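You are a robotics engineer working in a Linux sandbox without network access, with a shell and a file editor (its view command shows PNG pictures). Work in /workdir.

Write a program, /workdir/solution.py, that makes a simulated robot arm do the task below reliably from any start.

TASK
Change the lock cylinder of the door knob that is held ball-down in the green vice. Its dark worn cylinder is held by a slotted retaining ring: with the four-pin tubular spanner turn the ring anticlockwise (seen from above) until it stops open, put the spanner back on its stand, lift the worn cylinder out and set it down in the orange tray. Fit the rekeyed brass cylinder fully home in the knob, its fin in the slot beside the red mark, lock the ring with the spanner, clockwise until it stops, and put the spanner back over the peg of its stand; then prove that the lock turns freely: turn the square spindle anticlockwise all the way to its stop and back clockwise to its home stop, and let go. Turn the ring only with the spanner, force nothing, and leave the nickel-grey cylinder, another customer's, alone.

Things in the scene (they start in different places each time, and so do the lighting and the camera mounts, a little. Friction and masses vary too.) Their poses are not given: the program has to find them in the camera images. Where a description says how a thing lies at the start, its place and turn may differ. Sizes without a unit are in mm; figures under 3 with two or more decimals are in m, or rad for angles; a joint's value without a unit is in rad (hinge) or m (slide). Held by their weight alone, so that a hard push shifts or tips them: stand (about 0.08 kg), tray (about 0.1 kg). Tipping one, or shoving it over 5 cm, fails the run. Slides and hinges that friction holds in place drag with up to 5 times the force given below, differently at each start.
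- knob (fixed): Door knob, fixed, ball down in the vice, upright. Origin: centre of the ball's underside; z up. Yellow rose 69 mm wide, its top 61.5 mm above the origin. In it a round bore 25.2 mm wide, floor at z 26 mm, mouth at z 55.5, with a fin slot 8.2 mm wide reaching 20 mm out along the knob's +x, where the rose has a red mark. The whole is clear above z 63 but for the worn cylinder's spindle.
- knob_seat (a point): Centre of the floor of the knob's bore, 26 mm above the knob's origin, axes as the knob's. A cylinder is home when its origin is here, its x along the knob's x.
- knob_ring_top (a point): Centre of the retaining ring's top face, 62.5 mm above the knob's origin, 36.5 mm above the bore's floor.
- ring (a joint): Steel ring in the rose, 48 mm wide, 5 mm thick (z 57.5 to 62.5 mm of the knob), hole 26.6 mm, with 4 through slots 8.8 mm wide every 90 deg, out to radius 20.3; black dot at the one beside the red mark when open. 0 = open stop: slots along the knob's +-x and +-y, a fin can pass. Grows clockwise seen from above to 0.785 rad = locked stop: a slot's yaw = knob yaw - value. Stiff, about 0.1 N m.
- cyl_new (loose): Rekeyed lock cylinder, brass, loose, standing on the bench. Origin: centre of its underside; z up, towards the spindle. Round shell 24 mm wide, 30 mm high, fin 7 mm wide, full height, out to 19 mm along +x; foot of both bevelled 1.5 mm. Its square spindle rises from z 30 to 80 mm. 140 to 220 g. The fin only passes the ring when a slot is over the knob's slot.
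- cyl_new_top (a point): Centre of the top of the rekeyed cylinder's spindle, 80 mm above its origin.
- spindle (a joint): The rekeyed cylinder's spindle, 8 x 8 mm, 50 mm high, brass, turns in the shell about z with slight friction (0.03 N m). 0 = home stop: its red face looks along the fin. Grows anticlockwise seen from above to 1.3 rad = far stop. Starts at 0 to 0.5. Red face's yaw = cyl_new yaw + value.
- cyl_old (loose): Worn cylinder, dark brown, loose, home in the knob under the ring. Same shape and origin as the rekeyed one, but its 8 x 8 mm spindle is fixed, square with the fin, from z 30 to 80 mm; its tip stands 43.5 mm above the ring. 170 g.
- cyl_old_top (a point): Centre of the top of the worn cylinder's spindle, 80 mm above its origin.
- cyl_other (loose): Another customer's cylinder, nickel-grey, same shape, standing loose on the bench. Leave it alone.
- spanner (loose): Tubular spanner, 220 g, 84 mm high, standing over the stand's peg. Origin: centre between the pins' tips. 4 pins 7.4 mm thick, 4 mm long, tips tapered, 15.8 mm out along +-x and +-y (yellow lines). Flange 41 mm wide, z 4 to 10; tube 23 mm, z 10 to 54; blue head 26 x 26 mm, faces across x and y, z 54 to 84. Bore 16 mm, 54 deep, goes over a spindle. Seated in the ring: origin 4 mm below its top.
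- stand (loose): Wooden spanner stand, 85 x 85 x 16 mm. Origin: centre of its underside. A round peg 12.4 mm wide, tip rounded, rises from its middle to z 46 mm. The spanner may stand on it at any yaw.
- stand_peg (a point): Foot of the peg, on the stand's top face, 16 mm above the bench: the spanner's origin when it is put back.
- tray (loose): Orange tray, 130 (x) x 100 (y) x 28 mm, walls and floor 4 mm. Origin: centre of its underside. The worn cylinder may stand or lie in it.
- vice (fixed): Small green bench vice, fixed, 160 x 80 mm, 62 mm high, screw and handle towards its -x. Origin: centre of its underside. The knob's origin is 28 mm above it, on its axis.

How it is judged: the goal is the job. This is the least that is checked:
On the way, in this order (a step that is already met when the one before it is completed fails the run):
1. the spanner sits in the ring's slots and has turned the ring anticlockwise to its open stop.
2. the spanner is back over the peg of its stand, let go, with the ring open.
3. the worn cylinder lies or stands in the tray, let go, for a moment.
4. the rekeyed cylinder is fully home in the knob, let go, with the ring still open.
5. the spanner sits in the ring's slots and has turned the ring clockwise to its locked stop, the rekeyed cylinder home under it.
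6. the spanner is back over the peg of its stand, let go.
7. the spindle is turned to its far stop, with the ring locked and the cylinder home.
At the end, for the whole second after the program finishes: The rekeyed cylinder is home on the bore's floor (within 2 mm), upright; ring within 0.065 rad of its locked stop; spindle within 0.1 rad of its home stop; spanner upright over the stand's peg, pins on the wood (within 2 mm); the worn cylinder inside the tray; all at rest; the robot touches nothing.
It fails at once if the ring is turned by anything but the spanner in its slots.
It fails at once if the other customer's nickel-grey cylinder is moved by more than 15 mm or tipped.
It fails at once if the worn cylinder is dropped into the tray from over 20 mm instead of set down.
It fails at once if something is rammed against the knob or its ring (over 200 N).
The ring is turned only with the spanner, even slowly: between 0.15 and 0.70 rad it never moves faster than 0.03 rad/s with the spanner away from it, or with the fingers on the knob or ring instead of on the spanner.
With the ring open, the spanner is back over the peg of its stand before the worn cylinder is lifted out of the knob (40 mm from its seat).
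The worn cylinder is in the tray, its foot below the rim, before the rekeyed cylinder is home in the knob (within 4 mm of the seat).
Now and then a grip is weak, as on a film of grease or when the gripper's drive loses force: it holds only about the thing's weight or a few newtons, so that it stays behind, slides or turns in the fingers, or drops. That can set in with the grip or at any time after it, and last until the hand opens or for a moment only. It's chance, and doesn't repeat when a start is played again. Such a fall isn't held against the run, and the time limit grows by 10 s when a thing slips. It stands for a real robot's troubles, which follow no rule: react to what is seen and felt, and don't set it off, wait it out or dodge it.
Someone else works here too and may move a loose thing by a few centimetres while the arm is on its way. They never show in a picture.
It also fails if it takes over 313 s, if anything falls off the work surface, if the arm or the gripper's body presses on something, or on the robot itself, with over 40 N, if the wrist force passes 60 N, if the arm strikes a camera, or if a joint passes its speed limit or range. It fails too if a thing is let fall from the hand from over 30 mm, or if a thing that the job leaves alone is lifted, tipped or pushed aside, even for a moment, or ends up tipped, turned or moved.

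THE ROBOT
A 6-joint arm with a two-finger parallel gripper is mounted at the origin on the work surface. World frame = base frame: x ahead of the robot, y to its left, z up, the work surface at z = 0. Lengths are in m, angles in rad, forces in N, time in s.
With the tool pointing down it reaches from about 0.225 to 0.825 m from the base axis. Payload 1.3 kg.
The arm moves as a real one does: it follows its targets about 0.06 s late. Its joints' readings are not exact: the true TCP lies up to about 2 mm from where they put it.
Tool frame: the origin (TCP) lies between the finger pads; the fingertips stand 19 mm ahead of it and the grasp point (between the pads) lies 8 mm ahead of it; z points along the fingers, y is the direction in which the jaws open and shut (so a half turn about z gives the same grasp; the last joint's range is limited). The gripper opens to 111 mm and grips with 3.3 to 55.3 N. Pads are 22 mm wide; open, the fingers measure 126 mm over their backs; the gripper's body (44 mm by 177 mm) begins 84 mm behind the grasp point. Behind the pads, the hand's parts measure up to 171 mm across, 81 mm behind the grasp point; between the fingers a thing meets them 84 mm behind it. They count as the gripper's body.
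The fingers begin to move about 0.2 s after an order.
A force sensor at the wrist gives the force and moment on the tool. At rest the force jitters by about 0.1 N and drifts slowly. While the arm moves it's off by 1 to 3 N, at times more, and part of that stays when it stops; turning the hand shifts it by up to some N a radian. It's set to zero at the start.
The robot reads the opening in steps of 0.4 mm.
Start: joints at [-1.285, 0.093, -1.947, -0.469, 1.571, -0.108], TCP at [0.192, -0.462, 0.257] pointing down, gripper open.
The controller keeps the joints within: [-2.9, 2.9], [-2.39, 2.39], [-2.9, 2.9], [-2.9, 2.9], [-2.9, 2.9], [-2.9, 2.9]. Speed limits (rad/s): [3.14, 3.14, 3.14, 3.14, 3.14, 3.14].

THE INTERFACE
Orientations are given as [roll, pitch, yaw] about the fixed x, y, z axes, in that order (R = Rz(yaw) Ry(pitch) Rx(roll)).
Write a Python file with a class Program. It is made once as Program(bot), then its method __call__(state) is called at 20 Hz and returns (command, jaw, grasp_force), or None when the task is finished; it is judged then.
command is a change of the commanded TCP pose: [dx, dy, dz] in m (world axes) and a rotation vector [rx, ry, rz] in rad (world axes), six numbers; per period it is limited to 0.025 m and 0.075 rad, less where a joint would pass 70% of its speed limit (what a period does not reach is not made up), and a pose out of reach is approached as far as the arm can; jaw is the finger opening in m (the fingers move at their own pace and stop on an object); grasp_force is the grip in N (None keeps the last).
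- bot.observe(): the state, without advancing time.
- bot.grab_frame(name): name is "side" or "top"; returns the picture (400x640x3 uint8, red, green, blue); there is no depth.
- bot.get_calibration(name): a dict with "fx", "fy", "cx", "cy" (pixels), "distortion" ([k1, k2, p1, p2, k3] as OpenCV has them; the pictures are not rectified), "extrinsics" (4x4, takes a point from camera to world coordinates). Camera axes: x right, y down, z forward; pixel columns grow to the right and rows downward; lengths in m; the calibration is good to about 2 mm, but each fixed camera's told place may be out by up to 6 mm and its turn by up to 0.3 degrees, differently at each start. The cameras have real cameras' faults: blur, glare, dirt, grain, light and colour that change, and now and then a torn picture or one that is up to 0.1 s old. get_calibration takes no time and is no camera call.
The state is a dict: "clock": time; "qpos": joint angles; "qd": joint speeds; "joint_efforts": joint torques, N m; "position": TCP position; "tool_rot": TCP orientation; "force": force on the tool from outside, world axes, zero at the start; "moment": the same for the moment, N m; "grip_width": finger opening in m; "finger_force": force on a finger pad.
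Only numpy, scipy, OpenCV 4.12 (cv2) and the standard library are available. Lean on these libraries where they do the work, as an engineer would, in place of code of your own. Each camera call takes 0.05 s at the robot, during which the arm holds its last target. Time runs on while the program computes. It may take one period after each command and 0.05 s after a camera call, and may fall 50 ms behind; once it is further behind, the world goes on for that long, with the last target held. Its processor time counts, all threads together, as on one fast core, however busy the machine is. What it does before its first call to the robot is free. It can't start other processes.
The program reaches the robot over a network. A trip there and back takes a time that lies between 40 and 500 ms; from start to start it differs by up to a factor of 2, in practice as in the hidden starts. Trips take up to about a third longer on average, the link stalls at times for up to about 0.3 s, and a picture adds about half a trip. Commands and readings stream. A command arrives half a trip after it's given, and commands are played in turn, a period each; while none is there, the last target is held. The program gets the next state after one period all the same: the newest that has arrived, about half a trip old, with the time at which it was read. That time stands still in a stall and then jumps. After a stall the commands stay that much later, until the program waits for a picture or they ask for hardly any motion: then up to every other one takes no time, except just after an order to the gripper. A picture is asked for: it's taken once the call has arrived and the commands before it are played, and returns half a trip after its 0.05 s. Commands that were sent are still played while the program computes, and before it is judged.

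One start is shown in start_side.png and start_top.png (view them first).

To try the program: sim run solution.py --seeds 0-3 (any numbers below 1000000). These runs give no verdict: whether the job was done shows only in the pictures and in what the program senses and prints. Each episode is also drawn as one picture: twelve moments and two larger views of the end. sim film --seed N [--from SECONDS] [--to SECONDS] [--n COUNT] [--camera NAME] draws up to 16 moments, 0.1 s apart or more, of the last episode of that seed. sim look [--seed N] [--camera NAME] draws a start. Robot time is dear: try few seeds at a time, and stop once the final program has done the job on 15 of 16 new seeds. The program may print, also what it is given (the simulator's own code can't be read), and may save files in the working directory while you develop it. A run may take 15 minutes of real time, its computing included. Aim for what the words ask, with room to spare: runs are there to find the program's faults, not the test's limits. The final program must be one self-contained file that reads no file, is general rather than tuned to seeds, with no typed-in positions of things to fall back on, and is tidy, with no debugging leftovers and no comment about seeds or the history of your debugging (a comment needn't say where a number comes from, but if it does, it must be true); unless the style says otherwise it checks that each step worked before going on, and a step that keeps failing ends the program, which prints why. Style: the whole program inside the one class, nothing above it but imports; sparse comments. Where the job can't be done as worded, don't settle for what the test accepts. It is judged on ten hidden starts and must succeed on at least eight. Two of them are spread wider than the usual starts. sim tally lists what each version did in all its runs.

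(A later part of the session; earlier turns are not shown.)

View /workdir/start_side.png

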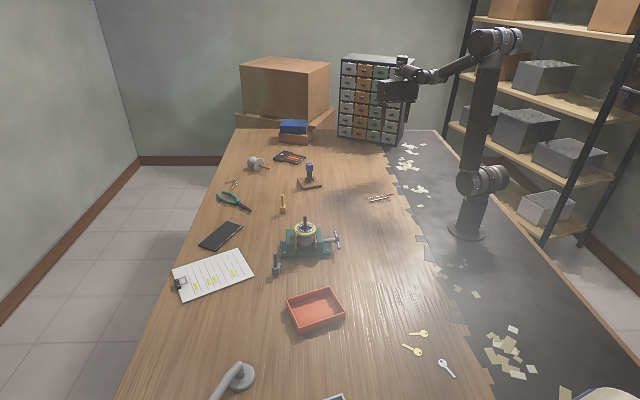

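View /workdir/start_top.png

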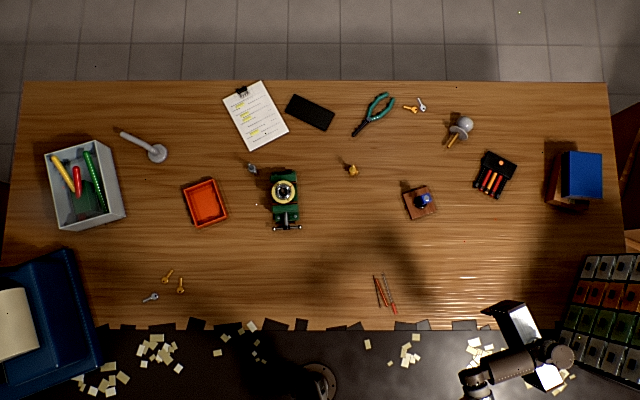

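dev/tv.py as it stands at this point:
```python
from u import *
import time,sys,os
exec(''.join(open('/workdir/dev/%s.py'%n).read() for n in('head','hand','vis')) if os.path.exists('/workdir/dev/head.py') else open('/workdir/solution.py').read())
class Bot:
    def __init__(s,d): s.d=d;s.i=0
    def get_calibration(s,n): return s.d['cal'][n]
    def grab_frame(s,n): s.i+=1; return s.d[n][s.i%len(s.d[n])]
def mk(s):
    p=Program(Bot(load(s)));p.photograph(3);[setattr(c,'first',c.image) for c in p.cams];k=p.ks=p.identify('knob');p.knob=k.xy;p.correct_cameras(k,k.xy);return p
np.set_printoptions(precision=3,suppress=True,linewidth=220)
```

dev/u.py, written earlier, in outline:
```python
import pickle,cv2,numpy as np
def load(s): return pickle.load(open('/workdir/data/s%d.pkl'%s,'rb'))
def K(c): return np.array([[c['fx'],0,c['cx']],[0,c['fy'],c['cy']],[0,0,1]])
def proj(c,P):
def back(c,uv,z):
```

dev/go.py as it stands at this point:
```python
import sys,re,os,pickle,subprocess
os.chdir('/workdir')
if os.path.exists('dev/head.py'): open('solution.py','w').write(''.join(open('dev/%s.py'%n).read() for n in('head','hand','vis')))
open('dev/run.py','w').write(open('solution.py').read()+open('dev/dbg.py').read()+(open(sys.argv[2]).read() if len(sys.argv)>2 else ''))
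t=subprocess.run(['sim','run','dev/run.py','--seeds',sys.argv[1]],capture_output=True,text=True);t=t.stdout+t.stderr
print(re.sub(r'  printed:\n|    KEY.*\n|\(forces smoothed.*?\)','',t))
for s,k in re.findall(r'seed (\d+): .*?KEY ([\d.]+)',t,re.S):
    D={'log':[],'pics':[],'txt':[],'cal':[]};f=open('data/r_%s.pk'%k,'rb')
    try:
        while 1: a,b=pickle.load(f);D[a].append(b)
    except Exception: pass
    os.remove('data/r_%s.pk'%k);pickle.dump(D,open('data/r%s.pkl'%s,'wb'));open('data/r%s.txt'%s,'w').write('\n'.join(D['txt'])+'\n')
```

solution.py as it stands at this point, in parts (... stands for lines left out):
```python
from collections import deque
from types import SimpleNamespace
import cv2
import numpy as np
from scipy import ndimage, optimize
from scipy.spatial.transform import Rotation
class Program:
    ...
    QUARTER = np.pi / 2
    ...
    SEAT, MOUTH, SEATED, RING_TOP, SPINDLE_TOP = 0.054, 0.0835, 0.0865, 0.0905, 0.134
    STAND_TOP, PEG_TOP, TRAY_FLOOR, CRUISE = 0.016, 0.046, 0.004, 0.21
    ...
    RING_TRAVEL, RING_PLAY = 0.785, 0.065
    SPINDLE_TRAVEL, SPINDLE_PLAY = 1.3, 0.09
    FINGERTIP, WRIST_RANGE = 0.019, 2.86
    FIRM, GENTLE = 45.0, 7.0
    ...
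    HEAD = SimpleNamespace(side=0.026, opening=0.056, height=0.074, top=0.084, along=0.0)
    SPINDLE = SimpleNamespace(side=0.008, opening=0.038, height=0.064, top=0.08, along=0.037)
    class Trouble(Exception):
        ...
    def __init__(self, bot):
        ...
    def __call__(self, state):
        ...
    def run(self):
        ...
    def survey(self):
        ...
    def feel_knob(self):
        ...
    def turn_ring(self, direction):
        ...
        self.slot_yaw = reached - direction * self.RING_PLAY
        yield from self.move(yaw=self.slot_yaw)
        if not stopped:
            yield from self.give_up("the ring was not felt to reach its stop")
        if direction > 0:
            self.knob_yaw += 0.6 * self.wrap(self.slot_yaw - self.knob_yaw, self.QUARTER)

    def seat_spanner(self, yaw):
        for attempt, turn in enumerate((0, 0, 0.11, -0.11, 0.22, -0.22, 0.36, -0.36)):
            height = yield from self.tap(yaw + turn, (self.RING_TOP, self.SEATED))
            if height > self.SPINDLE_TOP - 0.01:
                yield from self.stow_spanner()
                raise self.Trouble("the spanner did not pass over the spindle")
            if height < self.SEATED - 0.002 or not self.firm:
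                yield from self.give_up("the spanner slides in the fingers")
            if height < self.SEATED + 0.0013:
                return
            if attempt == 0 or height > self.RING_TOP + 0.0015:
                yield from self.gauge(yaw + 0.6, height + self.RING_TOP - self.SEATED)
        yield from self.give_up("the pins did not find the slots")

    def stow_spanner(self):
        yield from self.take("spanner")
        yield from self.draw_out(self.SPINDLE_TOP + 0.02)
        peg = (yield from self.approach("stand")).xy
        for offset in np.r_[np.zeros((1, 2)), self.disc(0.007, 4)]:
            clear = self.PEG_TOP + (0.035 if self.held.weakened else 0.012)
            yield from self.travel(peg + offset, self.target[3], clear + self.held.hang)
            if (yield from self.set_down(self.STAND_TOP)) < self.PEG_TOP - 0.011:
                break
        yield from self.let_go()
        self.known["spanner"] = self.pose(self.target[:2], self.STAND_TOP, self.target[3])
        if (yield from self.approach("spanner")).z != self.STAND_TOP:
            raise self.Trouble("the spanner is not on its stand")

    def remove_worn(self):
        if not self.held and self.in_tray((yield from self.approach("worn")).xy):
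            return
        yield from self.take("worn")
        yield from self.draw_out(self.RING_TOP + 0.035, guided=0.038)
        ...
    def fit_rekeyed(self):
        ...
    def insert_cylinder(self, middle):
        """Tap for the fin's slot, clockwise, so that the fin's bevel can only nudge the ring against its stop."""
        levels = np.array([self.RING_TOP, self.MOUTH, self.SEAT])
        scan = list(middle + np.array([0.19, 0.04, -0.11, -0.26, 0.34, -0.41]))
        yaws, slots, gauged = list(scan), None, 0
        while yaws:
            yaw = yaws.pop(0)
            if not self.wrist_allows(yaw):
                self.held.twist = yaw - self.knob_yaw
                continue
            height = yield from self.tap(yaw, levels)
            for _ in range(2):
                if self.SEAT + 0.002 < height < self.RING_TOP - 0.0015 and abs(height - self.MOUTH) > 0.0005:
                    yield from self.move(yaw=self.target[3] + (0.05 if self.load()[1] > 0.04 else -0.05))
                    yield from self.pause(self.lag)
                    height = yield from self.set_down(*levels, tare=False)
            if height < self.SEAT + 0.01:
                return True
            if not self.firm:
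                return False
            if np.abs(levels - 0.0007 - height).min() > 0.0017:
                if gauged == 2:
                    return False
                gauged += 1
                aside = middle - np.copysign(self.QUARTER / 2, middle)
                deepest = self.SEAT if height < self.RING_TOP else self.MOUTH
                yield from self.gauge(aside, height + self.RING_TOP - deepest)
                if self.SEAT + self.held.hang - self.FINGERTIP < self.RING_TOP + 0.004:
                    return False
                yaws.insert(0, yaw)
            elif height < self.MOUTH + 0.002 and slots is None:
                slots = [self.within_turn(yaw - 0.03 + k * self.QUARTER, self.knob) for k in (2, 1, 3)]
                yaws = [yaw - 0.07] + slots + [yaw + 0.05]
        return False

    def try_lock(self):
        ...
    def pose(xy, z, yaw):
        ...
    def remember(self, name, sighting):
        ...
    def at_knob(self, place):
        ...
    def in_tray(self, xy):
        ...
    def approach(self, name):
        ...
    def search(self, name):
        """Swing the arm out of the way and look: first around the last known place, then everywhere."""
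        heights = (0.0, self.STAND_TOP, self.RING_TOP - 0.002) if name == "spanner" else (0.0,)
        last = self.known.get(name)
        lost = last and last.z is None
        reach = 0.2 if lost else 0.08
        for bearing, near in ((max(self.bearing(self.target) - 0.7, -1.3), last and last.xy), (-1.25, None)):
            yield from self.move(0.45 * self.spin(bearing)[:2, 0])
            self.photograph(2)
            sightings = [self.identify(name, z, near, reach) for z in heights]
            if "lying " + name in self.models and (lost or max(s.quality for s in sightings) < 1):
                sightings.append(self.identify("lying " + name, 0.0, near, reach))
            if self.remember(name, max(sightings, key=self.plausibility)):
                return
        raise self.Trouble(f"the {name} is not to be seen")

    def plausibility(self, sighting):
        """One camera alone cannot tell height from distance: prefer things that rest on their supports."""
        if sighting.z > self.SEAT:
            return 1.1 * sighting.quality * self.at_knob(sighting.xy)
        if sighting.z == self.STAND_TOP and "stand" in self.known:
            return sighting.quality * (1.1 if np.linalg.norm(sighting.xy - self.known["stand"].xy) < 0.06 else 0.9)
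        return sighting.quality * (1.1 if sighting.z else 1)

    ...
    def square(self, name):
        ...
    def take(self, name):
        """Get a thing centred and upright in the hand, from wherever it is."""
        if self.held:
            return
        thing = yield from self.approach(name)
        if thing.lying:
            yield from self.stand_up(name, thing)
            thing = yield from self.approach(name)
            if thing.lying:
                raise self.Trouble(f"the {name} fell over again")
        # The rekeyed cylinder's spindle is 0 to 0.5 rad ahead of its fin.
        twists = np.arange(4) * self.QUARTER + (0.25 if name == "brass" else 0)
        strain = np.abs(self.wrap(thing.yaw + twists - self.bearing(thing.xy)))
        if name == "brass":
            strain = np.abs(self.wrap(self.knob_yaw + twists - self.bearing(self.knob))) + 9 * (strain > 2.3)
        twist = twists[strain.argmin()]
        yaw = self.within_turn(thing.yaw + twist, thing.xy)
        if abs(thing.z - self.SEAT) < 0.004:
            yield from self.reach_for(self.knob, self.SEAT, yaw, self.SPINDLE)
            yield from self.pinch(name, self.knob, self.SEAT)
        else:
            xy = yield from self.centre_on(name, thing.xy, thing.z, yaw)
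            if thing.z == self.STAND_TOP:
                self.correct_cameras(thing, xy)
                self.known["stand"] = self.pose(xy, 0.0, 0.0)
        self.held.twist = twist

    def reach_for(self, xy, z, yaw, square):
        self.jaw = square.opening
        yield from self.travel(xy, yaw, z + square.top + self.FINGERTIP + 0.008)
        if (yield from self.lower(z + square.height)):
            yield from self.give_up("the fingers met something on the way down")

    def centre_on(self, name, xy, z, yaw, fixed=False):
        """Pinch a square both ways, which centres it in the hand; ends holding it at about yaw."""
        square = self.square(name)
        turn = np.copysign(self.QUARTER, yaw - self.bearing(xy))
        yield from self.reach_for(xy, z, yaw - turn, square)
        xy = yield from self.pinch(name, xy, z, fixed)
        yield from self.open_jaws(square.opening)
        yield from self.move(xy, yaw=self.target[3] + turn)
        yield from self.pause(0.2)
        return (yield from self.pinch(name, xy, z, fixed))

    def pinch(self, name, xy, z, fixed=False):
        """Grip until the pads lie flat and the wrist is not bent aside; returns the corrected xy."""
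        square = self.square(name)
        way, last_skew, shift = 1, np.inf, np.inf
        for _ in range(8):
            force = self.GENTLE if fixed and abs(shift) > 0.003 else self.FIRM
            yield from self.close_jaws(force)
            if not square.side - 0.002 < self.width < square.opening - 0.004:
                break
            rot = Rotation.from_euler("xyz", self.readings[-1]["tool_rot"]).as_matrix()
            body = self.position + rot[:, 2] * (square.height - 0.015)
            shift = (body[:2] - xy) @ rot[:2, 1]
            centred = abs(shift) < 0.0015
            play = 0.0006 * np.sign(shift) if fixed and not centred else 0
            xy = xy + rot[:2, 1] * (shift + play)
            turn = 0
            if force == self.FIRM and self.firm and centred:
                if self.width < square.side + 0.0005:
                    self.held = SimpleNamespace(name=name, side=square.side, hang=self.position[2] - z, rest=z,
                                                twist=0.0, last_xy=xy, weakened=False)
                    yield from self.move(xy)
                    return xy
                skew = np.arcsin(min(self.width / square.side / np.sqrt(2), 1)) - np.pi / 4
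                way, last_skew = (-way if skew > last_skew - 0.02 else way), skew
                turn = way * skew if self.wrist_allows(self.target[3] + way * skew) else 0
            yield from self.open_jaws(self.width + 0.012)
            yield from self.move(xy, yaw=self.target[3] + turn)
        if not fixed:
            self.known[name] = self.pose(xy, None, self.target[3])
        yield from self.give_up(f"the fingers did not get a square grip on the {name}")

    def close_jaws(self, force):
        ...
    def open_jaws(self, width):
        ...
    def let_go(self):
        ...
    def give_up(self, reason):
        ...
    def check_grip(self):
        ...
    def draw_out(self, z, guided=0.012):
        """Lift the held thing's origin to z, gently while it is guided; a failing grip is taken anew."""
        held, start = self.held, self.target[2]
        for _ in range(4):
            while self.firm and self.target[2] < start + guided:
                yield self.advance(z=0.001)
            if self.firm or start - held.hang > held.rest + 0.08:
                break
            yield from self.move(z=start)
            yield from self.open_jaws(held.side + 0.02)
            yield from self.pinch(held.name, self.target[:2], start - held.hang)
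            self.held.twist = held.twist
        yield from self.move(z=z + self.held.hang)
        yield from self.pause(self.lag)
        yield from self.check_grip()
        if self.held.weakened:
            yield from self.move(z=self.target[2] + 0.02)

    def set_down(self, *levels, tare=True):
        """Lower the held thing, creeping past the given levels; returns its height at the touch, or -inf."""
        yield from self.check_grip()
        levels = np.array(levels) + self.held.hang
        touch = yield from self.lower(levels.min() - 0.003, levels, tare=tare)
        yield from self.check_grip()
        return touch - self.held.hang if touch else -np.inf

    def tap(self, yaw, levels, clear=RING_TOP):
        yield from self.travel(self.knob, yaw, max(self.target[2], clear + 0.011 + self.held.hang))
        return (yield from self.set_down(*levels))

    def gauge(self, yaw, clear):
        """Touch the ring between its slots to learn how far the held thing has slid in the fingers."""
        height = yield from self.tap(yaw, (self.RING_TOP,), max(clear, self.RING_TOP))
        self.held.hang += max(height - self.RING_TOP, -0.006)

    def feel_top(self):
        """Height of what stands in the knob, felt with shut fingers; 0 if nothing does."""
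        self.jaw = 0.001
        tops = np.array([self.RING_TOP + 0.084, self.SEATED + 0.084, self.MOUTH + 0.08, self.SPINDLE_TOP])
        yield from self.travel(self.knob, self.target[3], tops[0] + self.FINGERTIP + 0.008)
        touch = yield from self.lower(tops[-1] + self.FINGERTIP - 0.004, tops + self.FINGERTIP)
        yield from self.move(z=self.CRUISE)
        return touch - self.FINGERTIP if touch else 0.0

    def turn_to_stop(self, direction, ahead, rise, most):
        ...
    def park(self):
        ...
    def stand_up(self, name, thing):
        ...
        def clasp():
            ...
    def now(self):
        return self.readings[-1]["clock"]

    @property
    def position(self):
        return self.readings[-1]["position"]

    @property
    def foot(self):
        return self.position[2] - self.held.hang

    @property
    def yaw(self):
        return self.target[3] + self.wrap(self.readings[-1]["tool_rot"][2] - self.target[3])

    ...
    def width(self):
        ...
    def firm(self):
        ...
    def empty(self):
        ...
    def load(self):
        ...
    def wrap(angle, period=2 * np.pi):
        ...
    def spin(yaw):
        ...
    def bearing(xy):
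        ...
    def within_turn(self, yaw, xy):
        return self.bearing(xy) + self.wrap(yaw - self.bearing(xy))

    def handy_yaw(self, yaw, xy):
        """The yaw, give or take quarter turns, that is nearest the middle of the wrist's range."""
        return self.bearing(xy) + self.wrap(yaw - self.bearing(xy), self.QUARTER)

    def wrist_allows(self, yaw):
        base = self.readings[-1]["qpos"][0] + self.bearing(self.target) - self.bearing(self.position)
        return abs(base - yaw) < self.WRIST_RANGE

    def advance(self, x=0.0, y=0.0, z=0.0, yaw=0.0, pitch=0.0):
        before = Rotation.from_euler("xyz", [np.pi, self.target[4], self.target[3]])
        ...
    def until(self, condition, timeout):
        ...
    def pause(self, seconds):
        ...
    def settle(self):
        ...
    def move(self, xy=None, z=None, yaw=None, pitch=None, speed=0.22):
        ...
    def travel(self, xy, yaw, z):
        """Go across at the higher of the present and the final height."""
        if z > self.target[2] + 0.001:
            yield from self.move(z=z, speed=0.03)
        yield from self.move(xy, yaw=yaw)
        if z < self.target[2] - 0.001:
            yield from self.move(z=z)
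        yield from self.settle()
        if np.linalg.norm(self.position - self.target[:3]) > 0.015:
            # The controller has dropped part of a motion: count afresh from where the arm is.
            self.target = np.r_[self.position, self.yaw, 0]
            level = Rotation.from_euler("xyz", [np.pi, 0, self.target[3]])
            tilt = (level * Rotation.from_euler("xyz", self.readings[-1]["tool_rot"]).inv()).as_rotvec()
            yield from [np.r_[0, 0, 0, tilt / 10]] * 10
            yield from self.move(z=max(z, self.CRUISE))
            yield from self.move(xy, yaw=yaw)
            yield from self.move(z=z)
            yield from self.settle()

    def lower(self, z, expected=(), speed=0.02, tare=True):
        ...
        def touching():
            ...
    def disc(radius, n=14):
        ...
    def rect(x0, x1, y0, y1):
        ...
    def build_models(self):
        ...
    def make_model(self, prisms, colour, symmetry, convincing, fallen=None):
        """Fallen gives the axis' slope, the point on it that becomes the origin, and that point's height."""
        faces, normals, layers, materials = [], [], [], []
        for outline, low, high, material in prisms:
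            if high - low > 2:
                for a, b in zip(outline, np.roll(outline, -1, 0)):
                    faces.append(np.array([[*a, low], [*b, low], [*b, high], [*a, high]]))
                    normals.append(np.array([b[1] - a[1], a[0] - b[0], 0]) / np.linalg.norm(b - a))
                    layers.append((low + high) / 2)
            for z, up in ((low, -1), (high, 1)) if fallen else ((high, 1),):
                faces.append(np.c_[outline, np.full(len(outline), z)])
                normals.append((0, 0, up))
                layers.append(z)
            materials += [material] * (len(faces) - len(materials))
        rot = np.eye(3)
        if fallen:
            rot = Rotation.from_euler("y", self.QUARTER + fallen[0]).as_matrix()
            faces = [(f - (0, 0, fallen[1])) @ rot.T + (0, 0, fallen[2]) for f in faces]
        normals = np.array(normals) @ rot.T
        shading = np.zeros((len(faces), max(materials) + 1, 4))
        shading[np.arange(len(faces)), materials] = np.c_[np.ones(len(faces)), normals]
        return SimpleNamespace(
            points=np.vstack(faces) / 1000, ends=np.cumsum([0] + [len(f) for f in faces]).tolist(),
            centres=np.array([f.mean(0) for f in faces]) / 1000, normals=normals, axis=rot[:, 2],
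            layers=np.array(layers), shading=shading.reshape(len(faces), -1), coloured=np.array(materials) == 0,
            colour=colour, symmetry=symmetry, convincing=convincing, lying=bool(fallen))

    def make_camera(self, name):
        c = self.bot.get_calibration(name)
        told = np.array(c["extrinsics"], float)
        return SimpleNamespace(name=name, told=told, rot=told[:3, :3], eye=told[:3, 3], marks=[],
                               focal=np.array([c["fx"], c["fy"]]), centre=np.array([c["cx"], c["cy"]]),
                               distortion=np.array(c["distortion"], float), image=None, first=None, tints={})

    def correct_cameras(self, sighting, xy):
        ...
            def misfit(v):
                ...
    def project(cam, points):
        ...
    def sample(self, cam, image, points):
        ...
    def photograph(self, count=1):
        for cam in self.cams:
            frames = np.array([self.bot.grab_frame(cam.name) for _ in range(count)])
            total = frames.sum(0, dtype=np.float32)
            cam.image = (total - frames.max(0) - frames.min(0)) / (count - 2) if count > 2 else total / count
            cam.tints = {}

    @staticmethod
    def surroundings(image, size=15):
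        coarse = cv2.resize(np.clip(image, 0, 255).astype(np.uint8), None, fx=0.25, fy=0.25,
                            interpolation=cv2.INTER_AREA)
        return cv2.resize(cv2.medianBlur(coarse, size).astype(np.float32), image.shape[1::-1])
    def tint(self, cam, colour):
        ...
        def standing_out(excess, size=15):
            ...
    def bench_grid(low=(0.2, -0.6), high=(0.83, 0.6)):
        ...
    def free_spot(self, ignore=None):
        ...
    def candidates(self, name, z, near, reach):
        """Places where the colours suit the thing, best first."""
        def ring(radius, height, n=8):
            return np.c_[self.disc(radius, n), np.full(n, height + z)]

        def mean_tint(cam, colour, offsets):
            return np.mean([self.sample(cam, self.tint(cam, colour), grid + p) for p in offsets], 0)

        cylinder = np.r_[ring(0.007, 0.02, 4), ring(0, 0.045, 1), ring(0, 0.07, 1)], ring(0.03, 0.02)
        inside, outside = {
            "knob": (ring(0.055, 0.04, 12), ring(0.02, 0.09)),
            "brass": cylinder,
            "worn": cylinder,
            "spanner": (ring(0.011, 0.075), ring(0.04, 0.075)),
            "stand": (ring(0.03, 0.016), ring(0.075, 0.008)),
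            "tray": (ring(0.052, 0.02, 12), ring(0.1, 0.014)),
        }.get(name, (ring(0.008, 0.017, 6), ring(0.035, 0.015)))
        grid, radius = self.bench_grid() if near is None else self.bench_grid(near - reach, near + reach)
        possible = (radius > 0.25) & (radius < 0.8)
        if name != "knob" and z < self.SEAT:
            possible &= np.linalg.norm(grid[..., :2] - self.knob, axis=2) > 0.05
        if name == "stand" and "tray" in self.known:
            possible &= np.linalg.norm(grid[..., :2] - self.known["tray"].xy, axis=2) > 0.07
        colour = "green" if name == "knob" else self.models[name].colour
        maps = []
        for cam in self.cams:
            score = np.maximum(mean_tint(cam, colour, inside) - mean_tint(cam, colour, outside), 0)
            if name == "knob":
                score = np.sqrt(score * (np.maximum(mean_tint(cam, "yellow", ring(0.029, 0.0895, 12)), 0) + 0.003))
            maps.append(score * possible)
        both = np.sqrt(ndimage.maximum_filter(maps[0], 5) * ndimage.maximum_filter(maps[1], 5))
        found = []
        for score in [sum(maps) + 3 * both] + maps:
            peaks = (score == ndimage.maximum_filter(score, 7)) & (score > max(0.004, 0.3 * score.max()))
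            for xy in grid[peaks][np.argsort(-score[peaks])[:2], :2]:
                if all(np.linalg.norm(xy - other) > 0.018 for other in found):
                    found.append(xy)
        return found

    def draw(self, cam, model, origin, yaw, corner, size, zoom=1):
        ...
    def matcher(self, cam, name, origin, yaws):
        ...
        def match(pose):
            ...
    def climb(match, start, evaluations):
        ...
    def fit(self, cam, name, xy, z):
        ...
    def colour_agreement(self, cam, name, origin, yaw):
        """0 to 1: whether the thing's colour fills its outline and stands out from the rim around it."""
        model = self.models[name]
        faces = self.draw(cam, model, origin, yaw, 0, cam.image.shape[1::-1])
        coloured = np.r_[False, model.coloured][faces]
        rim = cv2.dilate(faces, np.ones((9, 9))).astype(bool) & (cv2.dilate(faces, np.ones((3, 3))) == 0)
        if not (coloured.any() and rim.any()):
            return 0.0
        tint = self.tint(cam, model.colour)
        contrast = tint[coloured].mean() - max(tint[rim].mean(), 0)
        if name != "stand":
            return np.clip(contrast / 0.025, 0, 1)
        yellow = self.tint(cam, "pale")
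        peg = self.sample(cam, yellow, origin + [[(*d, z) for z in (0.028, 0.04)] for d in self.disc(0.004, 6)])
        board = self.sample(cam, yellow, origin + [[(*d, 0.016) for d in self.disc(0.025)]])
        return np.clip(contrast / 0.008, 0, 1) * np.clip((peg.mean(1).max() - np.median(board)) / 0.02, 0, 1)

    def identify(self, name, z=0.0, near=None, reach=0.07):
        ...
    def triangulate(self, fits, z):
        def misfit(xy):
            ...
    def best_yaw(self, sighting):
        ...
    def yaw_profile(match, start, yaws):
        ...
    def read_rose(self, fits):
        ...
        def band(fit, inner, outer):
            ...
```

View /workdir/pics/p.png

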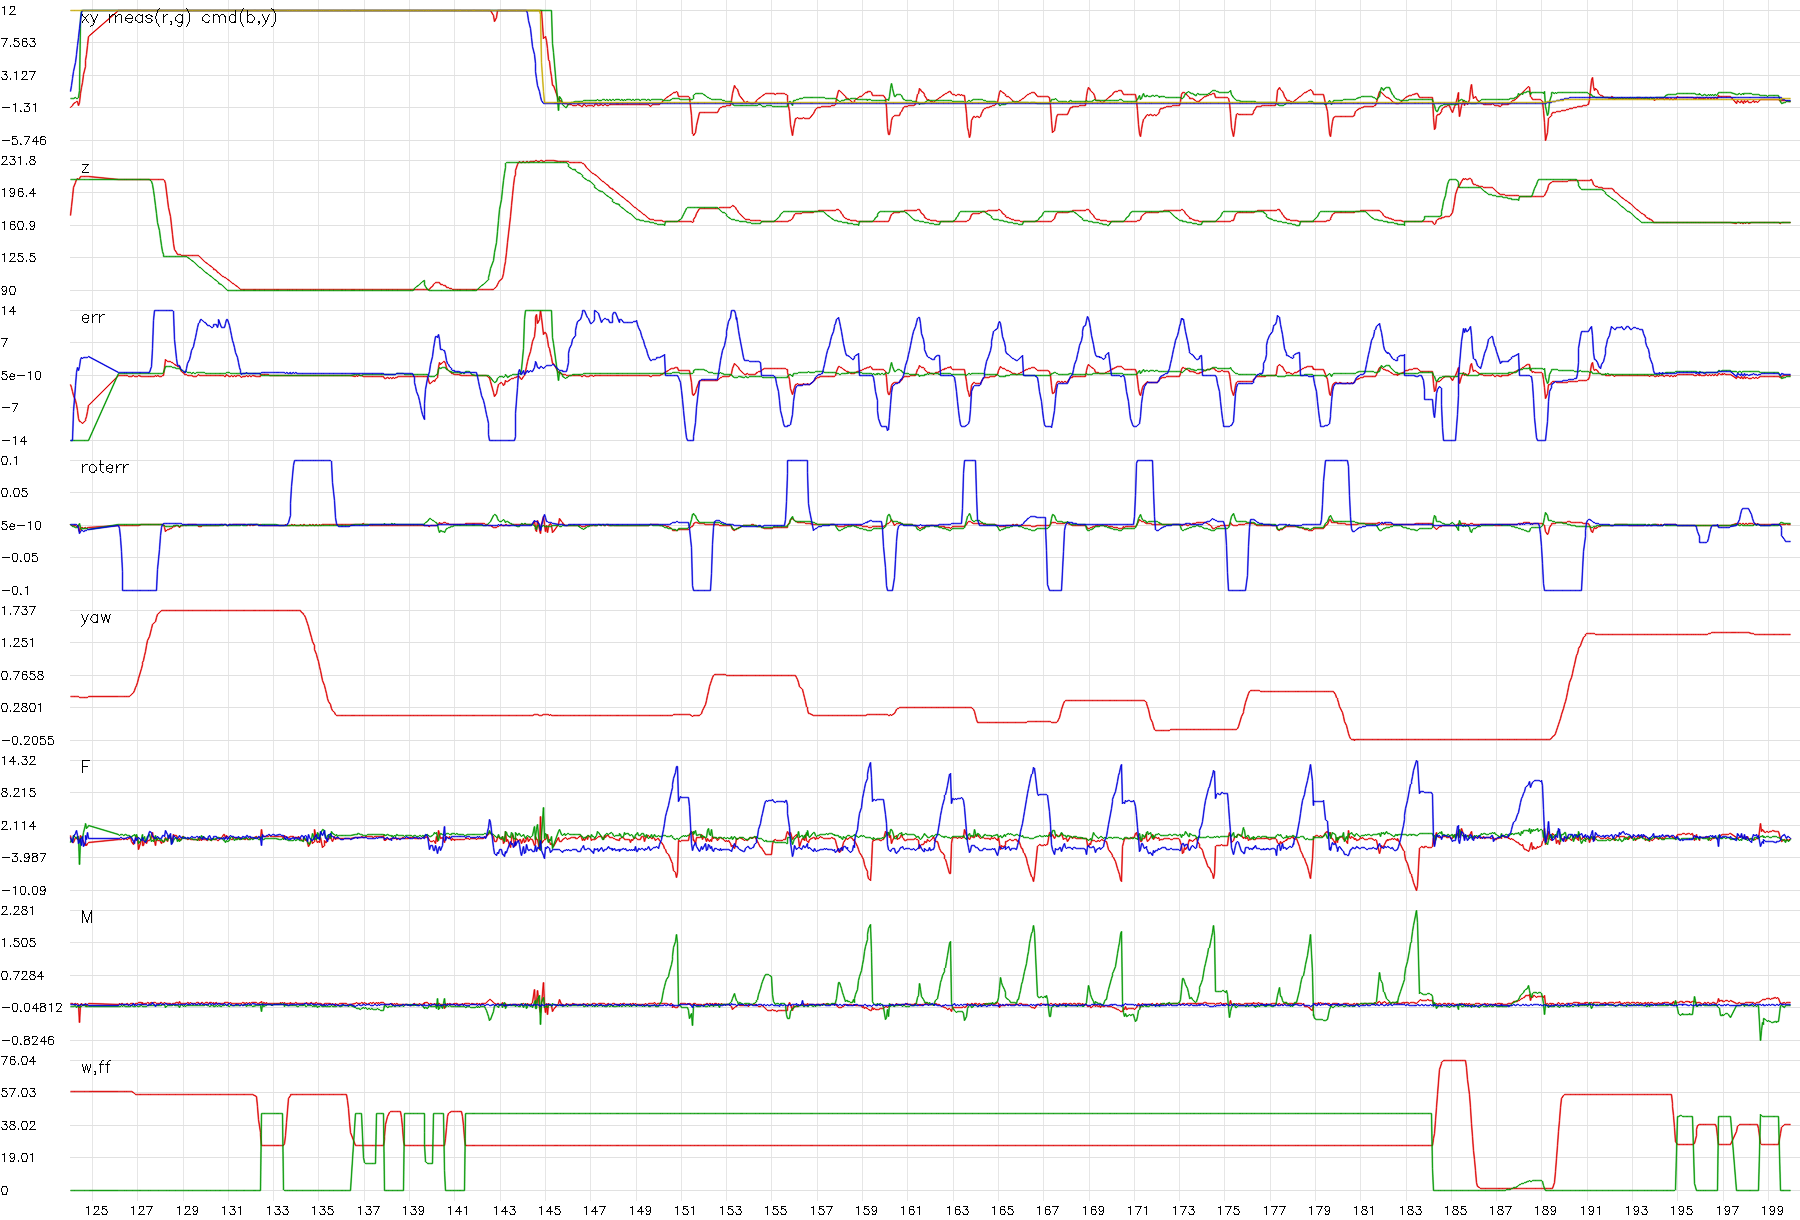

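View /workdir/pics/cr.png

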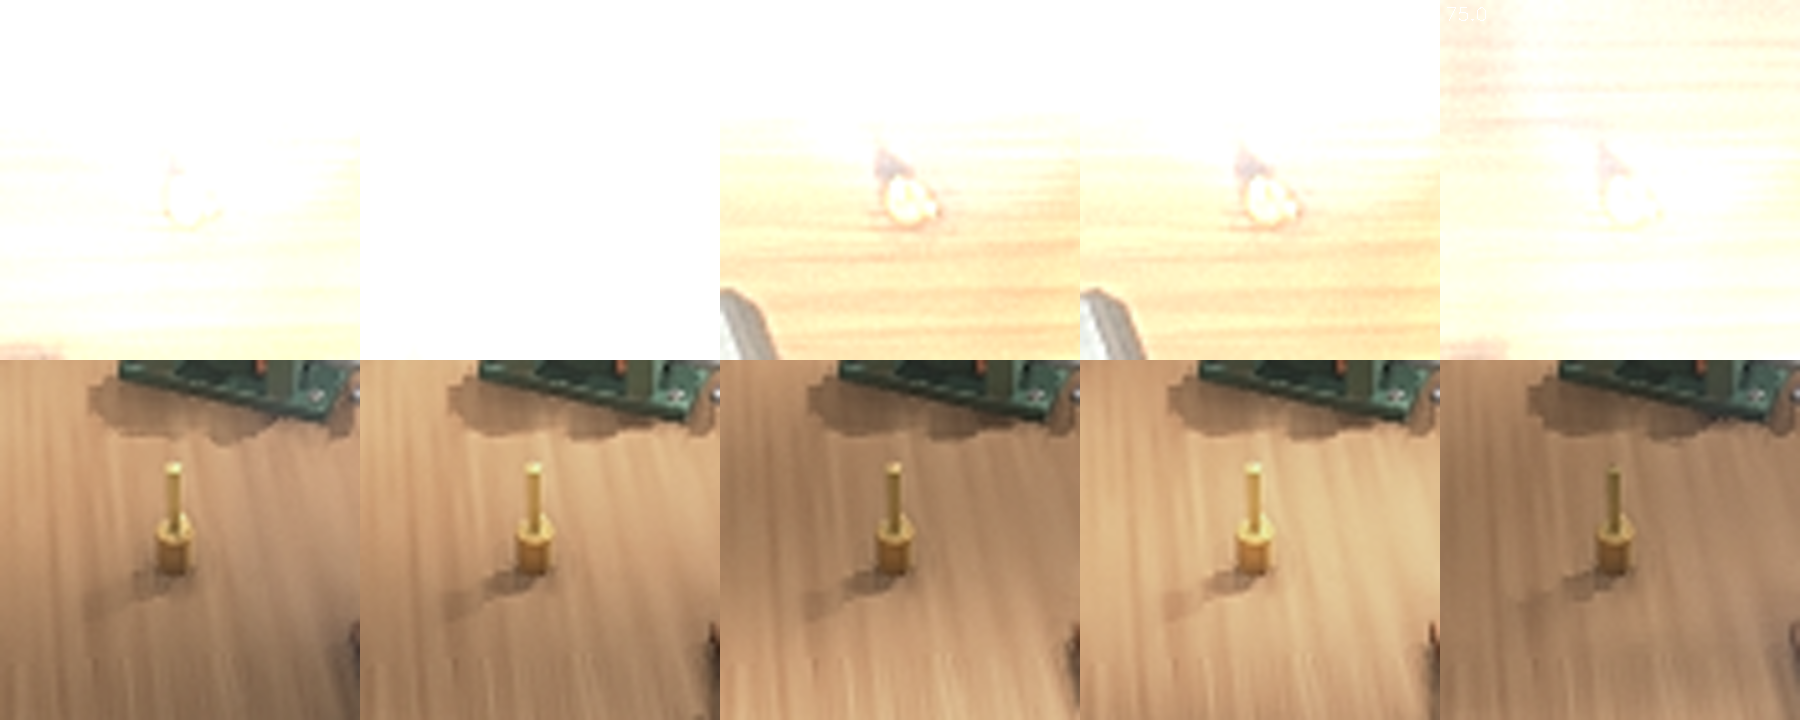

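```bash
cd /workdir; python3 - <<'E'
s=open('solution.py').read()
def R(a,b):
    global s
    assert s.count(a)==1,(a,s.count(a)); s=s.replace(a,b)
a=s.index("    def seat_spanner");b=s.index("    def stow_spanner")
s=s[:a]+'''    def seat_spanner(self, yaw):
        xy = self.knob
        for attempt, turn in enumerate((0, 0, 0.1, -0.1, 0.2, -0.2, 0.32, -0.32)):
            height = yield from self.tap(xy, yaw + turn, (self.RING_TOP, self.SEATED))
            if height > self.SPINDLE_TOP - 0.01:
                break
            if height < self.SEATED - 0.0025 or not self.firm:
                yield from self.give_up("the spanner slides in the fingers")
            if height < self.SEATED + 0.0013:
                return
            if height > self.RING_TOP + 0.0015 or attempt == (0 if self.held.weakened else 1):
                yield from self.gauge(yaw + 0.6, height + self.RING_TOP - self.SEATED)
            if attempt == 0:
                xy = yield from self.centre_over_spindle(yaw)
        yield from self.stow_spanner()
        raise self.Trouble("the spanner's pins did not find the slots")

    def centre_over_spindle(self, yaw):
        """Lean the spanner's bore on the spindle from four sides; returns the middle."""
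        yield from self.travel(self.knob, yaw, self.RING_TOP + 0.011 + self.held.hang)
        leaning = []
        for way in self.disc(0.006, 4):
            yield from self.move(self.knob + way, speed=0.02)
            yield from self.pause(self.lag + 0.3)
            leaning.append(self.position + self.attitude[:, 2] * (self.held.hang - 0.015))
        return np.array([leaning[0][0] + leaning[2][0], leaning[1][1] + leaning[3][1]]) / 2

'''+s[b:]
R("self.tap(yaw, levels)","self.tap(self.knob, yaw, levels)")
R("def tap(self, yaw, levels, clear=RING_TOP):\n        yield from self.travel(self.knob,","def tap(self, xy, yaw, levels, clear=RING_TOP):\n        yield from self.travel(xy,")
R("self.tap(yaw, (self.RING_TOP,)","self.tap(self.knob, yaw, (self.RING_TOP,)")
R('''rot = Rotation.from_euler("xyz", self.readings[-1]["tool_rot"]).as_matrix()''',"rot = self.attitude")
R('''(level * Rotation.from_euler("xyz", self.readings[-1]["tool_rot"]).inv())''',"(level * Rotation.from_matrix(self.attitude.T))")
R('''    @property
    def foot(self):''','''    @property
    def attitude(self):
        return Rotation.from_euler("xyz", self.readings[-1]["tool_rot"]).as_matrix()

    @property
    def foot(self):''')
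R("        for _ in range(8):\n","        for attempt in range(7):\n")
R("if self.width < square.side + 0.0005:","if self.width < square.side + (0.0005 if attempt < 2 + fixed else 0.0011):")
R('''            yield from self.move(z=start)
            yield from self.open_jaws(held.side + 0.02)
            yield from self.pinch(held.name, self.target[:2], start - held.hang)
''','''            xy, yaw, rest = self.target[:2], self.target[3], start + 0.0004 - held.hang
            yield from self.move(z=start, speed=0.015)
            yield from self.open_jaws(self.square(held.name).opening)
            if self.at_knob(xy):
                yield from self.pinch(held.name, xy, rest)
            else:
                yield from self.move(yaw=self.crosswise(yaw, xy))
                yield from self.pinch_both_ways(held.name, xy, held.rest, yaw)
''')
a=s.index("    def centre_on(");b=s.index("    def pinch(")
s=s[:a]+'''    def centre_on(self, name, xy, z, yaw, fixed=False):
        yield from self.reach_for(xy, z, self.crosswise(yaw, xy), self.square(name))
        return (yield from self.pinch_both_ways(name, xy, z, yaw, fixed))

    def pinch_both_ways(self, name, xy, z, yaw, fixed=False):
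        """Centres a square in the hand; begins crosswise and ends holding it at about yaw."""
        turn = yaw - self.target[3]
        xy = yield from self.pinch(name, xy, z, fixed)
        yield from self.open_jaws(self.square(name).opening)
        yield from self.move(xy, yaw=self.target[3] + turn)
        yield from self.pause(0.2)
        return (yield from self.pinch(name, xy, z, fixed))

'''+s[b:]
R('''    def wrist_allows''','''    def crosswise(self, yaw, xy):
        return yaw - np.copysign(self.QUARTER, yaw - self.bearing(xy))

    def wrist_allows''')
R("return touch - self.FINGERTIP if touch else 0.0","return touch - self.FINGERTIP + 0.001 if touch else 0.0  # the tips give a little")
R('''            yield from self.move(z=z, speed=0.03)
        yield from self.move(xy, yaw=yaw)
''','''            yield from self.move(z=z, speed=0.03)
        yield from self.move(xy, z if np.linalg.norm(xy - self.target[:2]) < 0.003 else None, yaw)
''')
# hand mask
R('''            cam.tints = {}

''','''            cam.tints = {}
            cam.beside_hand = np.ones(cam.image.shape[:2], np.float32)
            for point in self.target[:3] + np.outer(np.arange(0.08, 0.34, 0.04), (0, 0, 1)):
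                radius = 0.09 * cam.focal[0] / np.linalg.norm(point - cam.eye)
                cv2.circle(cam.beside_hand, self.project(cam, point).astype(int).tolist(), int(radius), 0, -1)

''')
R("image=None, first=None, tints={})","image=None, first=None,\n                               beside_hand=None, tints={})")
R("            return np.mean([self.sample(cam, self.tint(cam, colour), grid + p) for p in offsets], 0)","            tint = self.tint(cam, colour) * cam.beside_hand\n            return np.mean([self.sample(cam, tint, grid + p) for p in offsets], 0)")
R("possible = (radius > 0.25) & (radius < 0.8)","possible = (grid[..., 0] > 0.22) & (radius < 0.81)")
R("        contrast = tint[coloured].mean() - max(tint[rim].mean(), 0)\n","""        contrast = tint[coloured].mean() - max(tint[rim].mean(), 0)
        if name == "brass":
            contrast = max(contrast, np.percentile(tint[faces > 0], 65) - max(np.percentile(tint[rim], 65), 0))
""")
R('''            if self.remember(name, max(sightings, key=self.plausibility)):
                return
''','''            if self.remember(name, max(sightings, key=self.plausibility)):
                self.known[name].model.trust *= 0.75  # until a grip bears it out
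                return
''')
R('''        if sighting.z > self.SEAT:
            return 1.1 * sighting.quality * self.at_knob(sighting.xy)
''','''        quality = sighting.quality * sighting.model.trust
        if sighting.lying and [f.cam.name for f in sighting.fits] == ["side"]:
            return 0.7 * quality
        if sighting.z > self.SEAT:
            return 1.1 * quality * self.at_knob(sighting.xy)
''')
R("return sighting.quality * (1.1 if np","return quality * (1.1 if np")
R("return sighting.quality * (1.1 if sighting.z else 1)","return quality * (1.1 if sighting.z else 1)")
R("lying=bool(fallen))","lying=bool(fallen), trust=1.0)")
R("        self.held.twist = twist\n","        self.held.twist = twist\n        self.models[name].trust = self.models[\"lying \" + name].trust = 1.0\n")
open('solution.py','w').write(s)
E
sed -i 's/c.tints={}/c.tints={};c.beside_hand=1/' dev/tv7.py
cat > dev/tv9.py <<'E'
from tv import *
from multiprocessing import Pool
def job(s):
    p=mk(s);return s,*['%s %.1f'%((x:=p.identify('brass',0,c,0)).xy.round(2),x.quality) for c in p.candidates('brass',0,None,0)],'grey %.1f'%p.identify('brass',0,lab(s)[4 if s!=11 else 1][:2],0).quality
with Pool(4) as P:
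    for r in P.imap(job,range(16)): print(*r)
E
OMP_NUM_THREADS=1 python3 dev/tv9.py
cat > dev/inj.py <<'E'


_Q = Program
class Program(_Q):
    """Test only: the first spanner grip is 2 mm off centre along the pads."""
    n = 0
    def pinch(s, name, xy, z, fixed=False):
        if name == 'spanner' and s.key == KEY:
            s.n += 1
            if s.n == 2:
                yield from s.move(xy + .002 * s.spin(s.target[3])[:2, 0]); yield from s.pause(1)
                xy = s.target[:2]
        return (yield from super().pinch(name, xy, z, fixed))
E
python3 -c "
import sys;sys.path.insert(0,'dev');from u import *
print('KEY = \"%.5f\"'%load(8)['cal']['top']['extrinsics'][0][3])" >> dev/inj.py
sed -i 's/gauge park/gauge centre_over_spindle park/' dev/dbg.py
time python3 dev/go.py 8,11,14,15 dev/inj.py; grep -E "pinch|set_down|centre_over|gauge|turn_to" data/r8.txt | cut -c1-170 | head -14
```

```text
0 [ 0.67 -0.21] 3.8 [0.31 0.46] 1.1 [ 0.67 -0.15] 0.0 grey 0.2
1 [ 0.7  -0.13] 3.2 [0.31 0.46] 0.8 [0.28 0.42] 0.9 [ 0.61 -0.12] 0.6 [ 0.59 -0.1 ] 0.5 grey 0.0
2 [0.53 0.24] 2.8 [0.32 0.46] 0.6 [ 0.5  -0.19] 0.0 grey 1.8
3 [ 0.62 -0.22] 3.2 [0.31 0.47] 1.2 [ 0.54 -0.1 ] 0.0 [ 0.6  -0.08] 0.4 grey 1.7
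4 [0.6  0.32] 2.9 [0.31 0.46] 1.0 [0.29 0.42] 0.6 grey 2.0
5 [ 0.55 -0.12] 3.8 [0.45 0.29] 0.5 [0.37 0.24] 0.4 [0.45 0.29] 0.5 grey 0.1
6 [0.54 0.15] 3.3 [0.31 0.46] 1.1 [0.32 0.45] 0.6 grey 1.5
7 [ 0.57 -0.13] 3.4 [0.31 0.45] 0.6 [0.31 0.47] 1.1 grey 0.6
8 [ 0.59 -0.23] 2.6 [0.31 0.47] 0.8 [0.28 0.42] 0.3 grey 1.2
9 [ 0.63 -0.26] 2.9 [0.42 0.03] 0.3 [0.46 0.19] 0.0 [0.44 0.06] 0.8 [ 0.63 -0.26] 2.8 grey 0.7
10 [ 0.55 -0.28] 4.2 [0.31 0.46] 1.1 [ 0.63 -0.11] 0.0 grey 1.1
11 [ 0.49 -0.07] 0.5 [ 0.47 -0.18] 0.0 [ 0.25 -0.52] 0.8 [ 0.52 -0.19] 0.6 [0.53 0.09] 1.9 [ 0.43 -0.2 ] 0.4 grey 0.1
12 [ 0.57 -0.1 ] 3.4 [0.32 0.46] 0.5 [ 0.57 -0.1 ] 1.8 grey 0.2
13 [0.61 0.13] 3.1 [0.31 0.46] 1.0 [0.28 0.42] 1.1 [ 0.6  -0.14] 0.2 grey 0.8
14 [ 0.55 -0.15] 3.5 [0.31 0.47] 1.2 [0.28 0.41] 1.4 grey 1.5
15 [ 0.55 -0.15] 1.5 [0.31 0.46] 0.5 [0.43 0.  ] 0.0 [0.49 0.07] 0.9 grey 0.5
seed 8: ran (188.42 s, 2.83 s of it while the program computed)
  peaks : {'wrist_N': 20.05, 'joint_speed': 0.49}; upsets: ['tray was moved 16 mm at 75.6 s']
    Cylinder changed and lock proved after 187 s.
seed 11: ran (190.81 s, 2.76 s of it while the program computed)
  peaks : {'wrist_N': 13.51, 'joint_speed': 0.54}
    Cylinder changed and lock proved after 189 s.
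seed 14: ran (169.75 s, 2.68 s of it while the program computed)
  peaks : {'wrist_N': 13.87, 'joint_speed': 0.52}
    Cylinder changed and lock proved after 168 s.
seed 15: ran (185.9 s, 3.08 s of it while the program computed)
  peaks : {'wrist_N': 13.46, 'joint_speed': 0.61}
    Cylinder changed and lock proved after 184 s.
seed 8 drawn, picture: /workdir/pics/film_37_8.png
seed 11 drawn, picture: /workdir/pics/film_37_11.png
seed 14 drawn, picture: /workdir/pics/film_37_14.png
seed 15 drawn, picture: /workdir/pics/film_37_15.png
4 run

  12.6 pinch(worn [0.5063 0.0275] 0.0540 True) -> [0.5057 0.0279] | o54.0 e[-0.1 -0.2  0. ] y1.046 w7.7 L[ 0.67 -0.  ]
  19.8 pinch(worn [0.5057 0.0279] 0.0540 True) -> [0.5084 0.0325] | o54.0 e[-0.4  0.4  0.3] y-0.522 w7.7 L[ 1.   -0.01]
  31.0 pinch(spanner [0.5222 0.4025] 0.0160 False) -> [0.5223 0.4025] | o16.0 e[-0.2  0.1  0.2] y-0.523 w25.9 L[-0.17  0.01]
  36.0 pinch(spanner [0.5233 0.4043] 0.0160 False) -> [0.5228 0.4045] | o16.0 e[0.1 0.2 0.5] y1.047 w25.9 L[0.1  0.01]
  45.8 set_down(0.0905 0.0865) -> 0.0867 | o86.7 e[ 1.2  1.  -0.1] y0.528 w25.9 L[ 9.93 -0.  ]
  51.1 turn_to_stop(1 0.5862 0.2500 0.7500) -> (True, np.float64(1.1422290734347356)) | o86.7 e[ 0.5  1.9 -0.1] y1.145 w25.9 L[16.16 -0.66]
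  61.7 set_down(0.0160) -> 0.0158 | o15.8 e[ 1.   0.9 -0. ] y1.077 w25.9 L[7.86 0.  ]
  71.3 pinch(worn [0.5084 0.0325] 0.0540 False) -> [0.5084 0.0326] | o54.0 e[-0.2  0.2  0.4] y-0.522 w7.7 L[0.01 0.  ]
  88.5 set_down(0.0040) -> 0.0038 | o3.8 e[ 1.3 -0.9 -0.1] y-0.522 w7.7 L[9.19 0.  ]
  98.4 pinch(brass [ 0.5921 -0.2235] 0.0000 False) -> [ 0.5918 -0.2234] | o0.0 e[0.  0.  0.3] y1.123 w8.1 L[0.08 0.01]
 102.2 pinch(brass [ 0.5918 -0.2234] 0.0000 False) -> [ 0.5918 -0.2233] | o-0.0 e[-0.3  0.1  0. ] y-0.448 w7.7 L[-0.25  0.01]
 109.8 set_down(0.0905 0.0835 0.0540) -> 0.0900 | o90.0 e[ 1.2  0.3 -0.4] y-0.064 w7.7 L[9.52 0.01]
 115.0 set_down(0.0905 0.0835 0.0540) -> 0.0764 | o76.4 e[-1.8 -0.2 -5.2] y-0.216 w7.7 L[-0.8  -0.09]
 119.5 set_down(0.0905 0.0835 0.0540) -> 0.0544 | o54.4 e[ 0.6 -0.3 -0. ] y-0.266 w7.7 L[ 6.86 -0.1 ]

real	8m22.314s
user	0m1.874s
sys	0m0.237s
```

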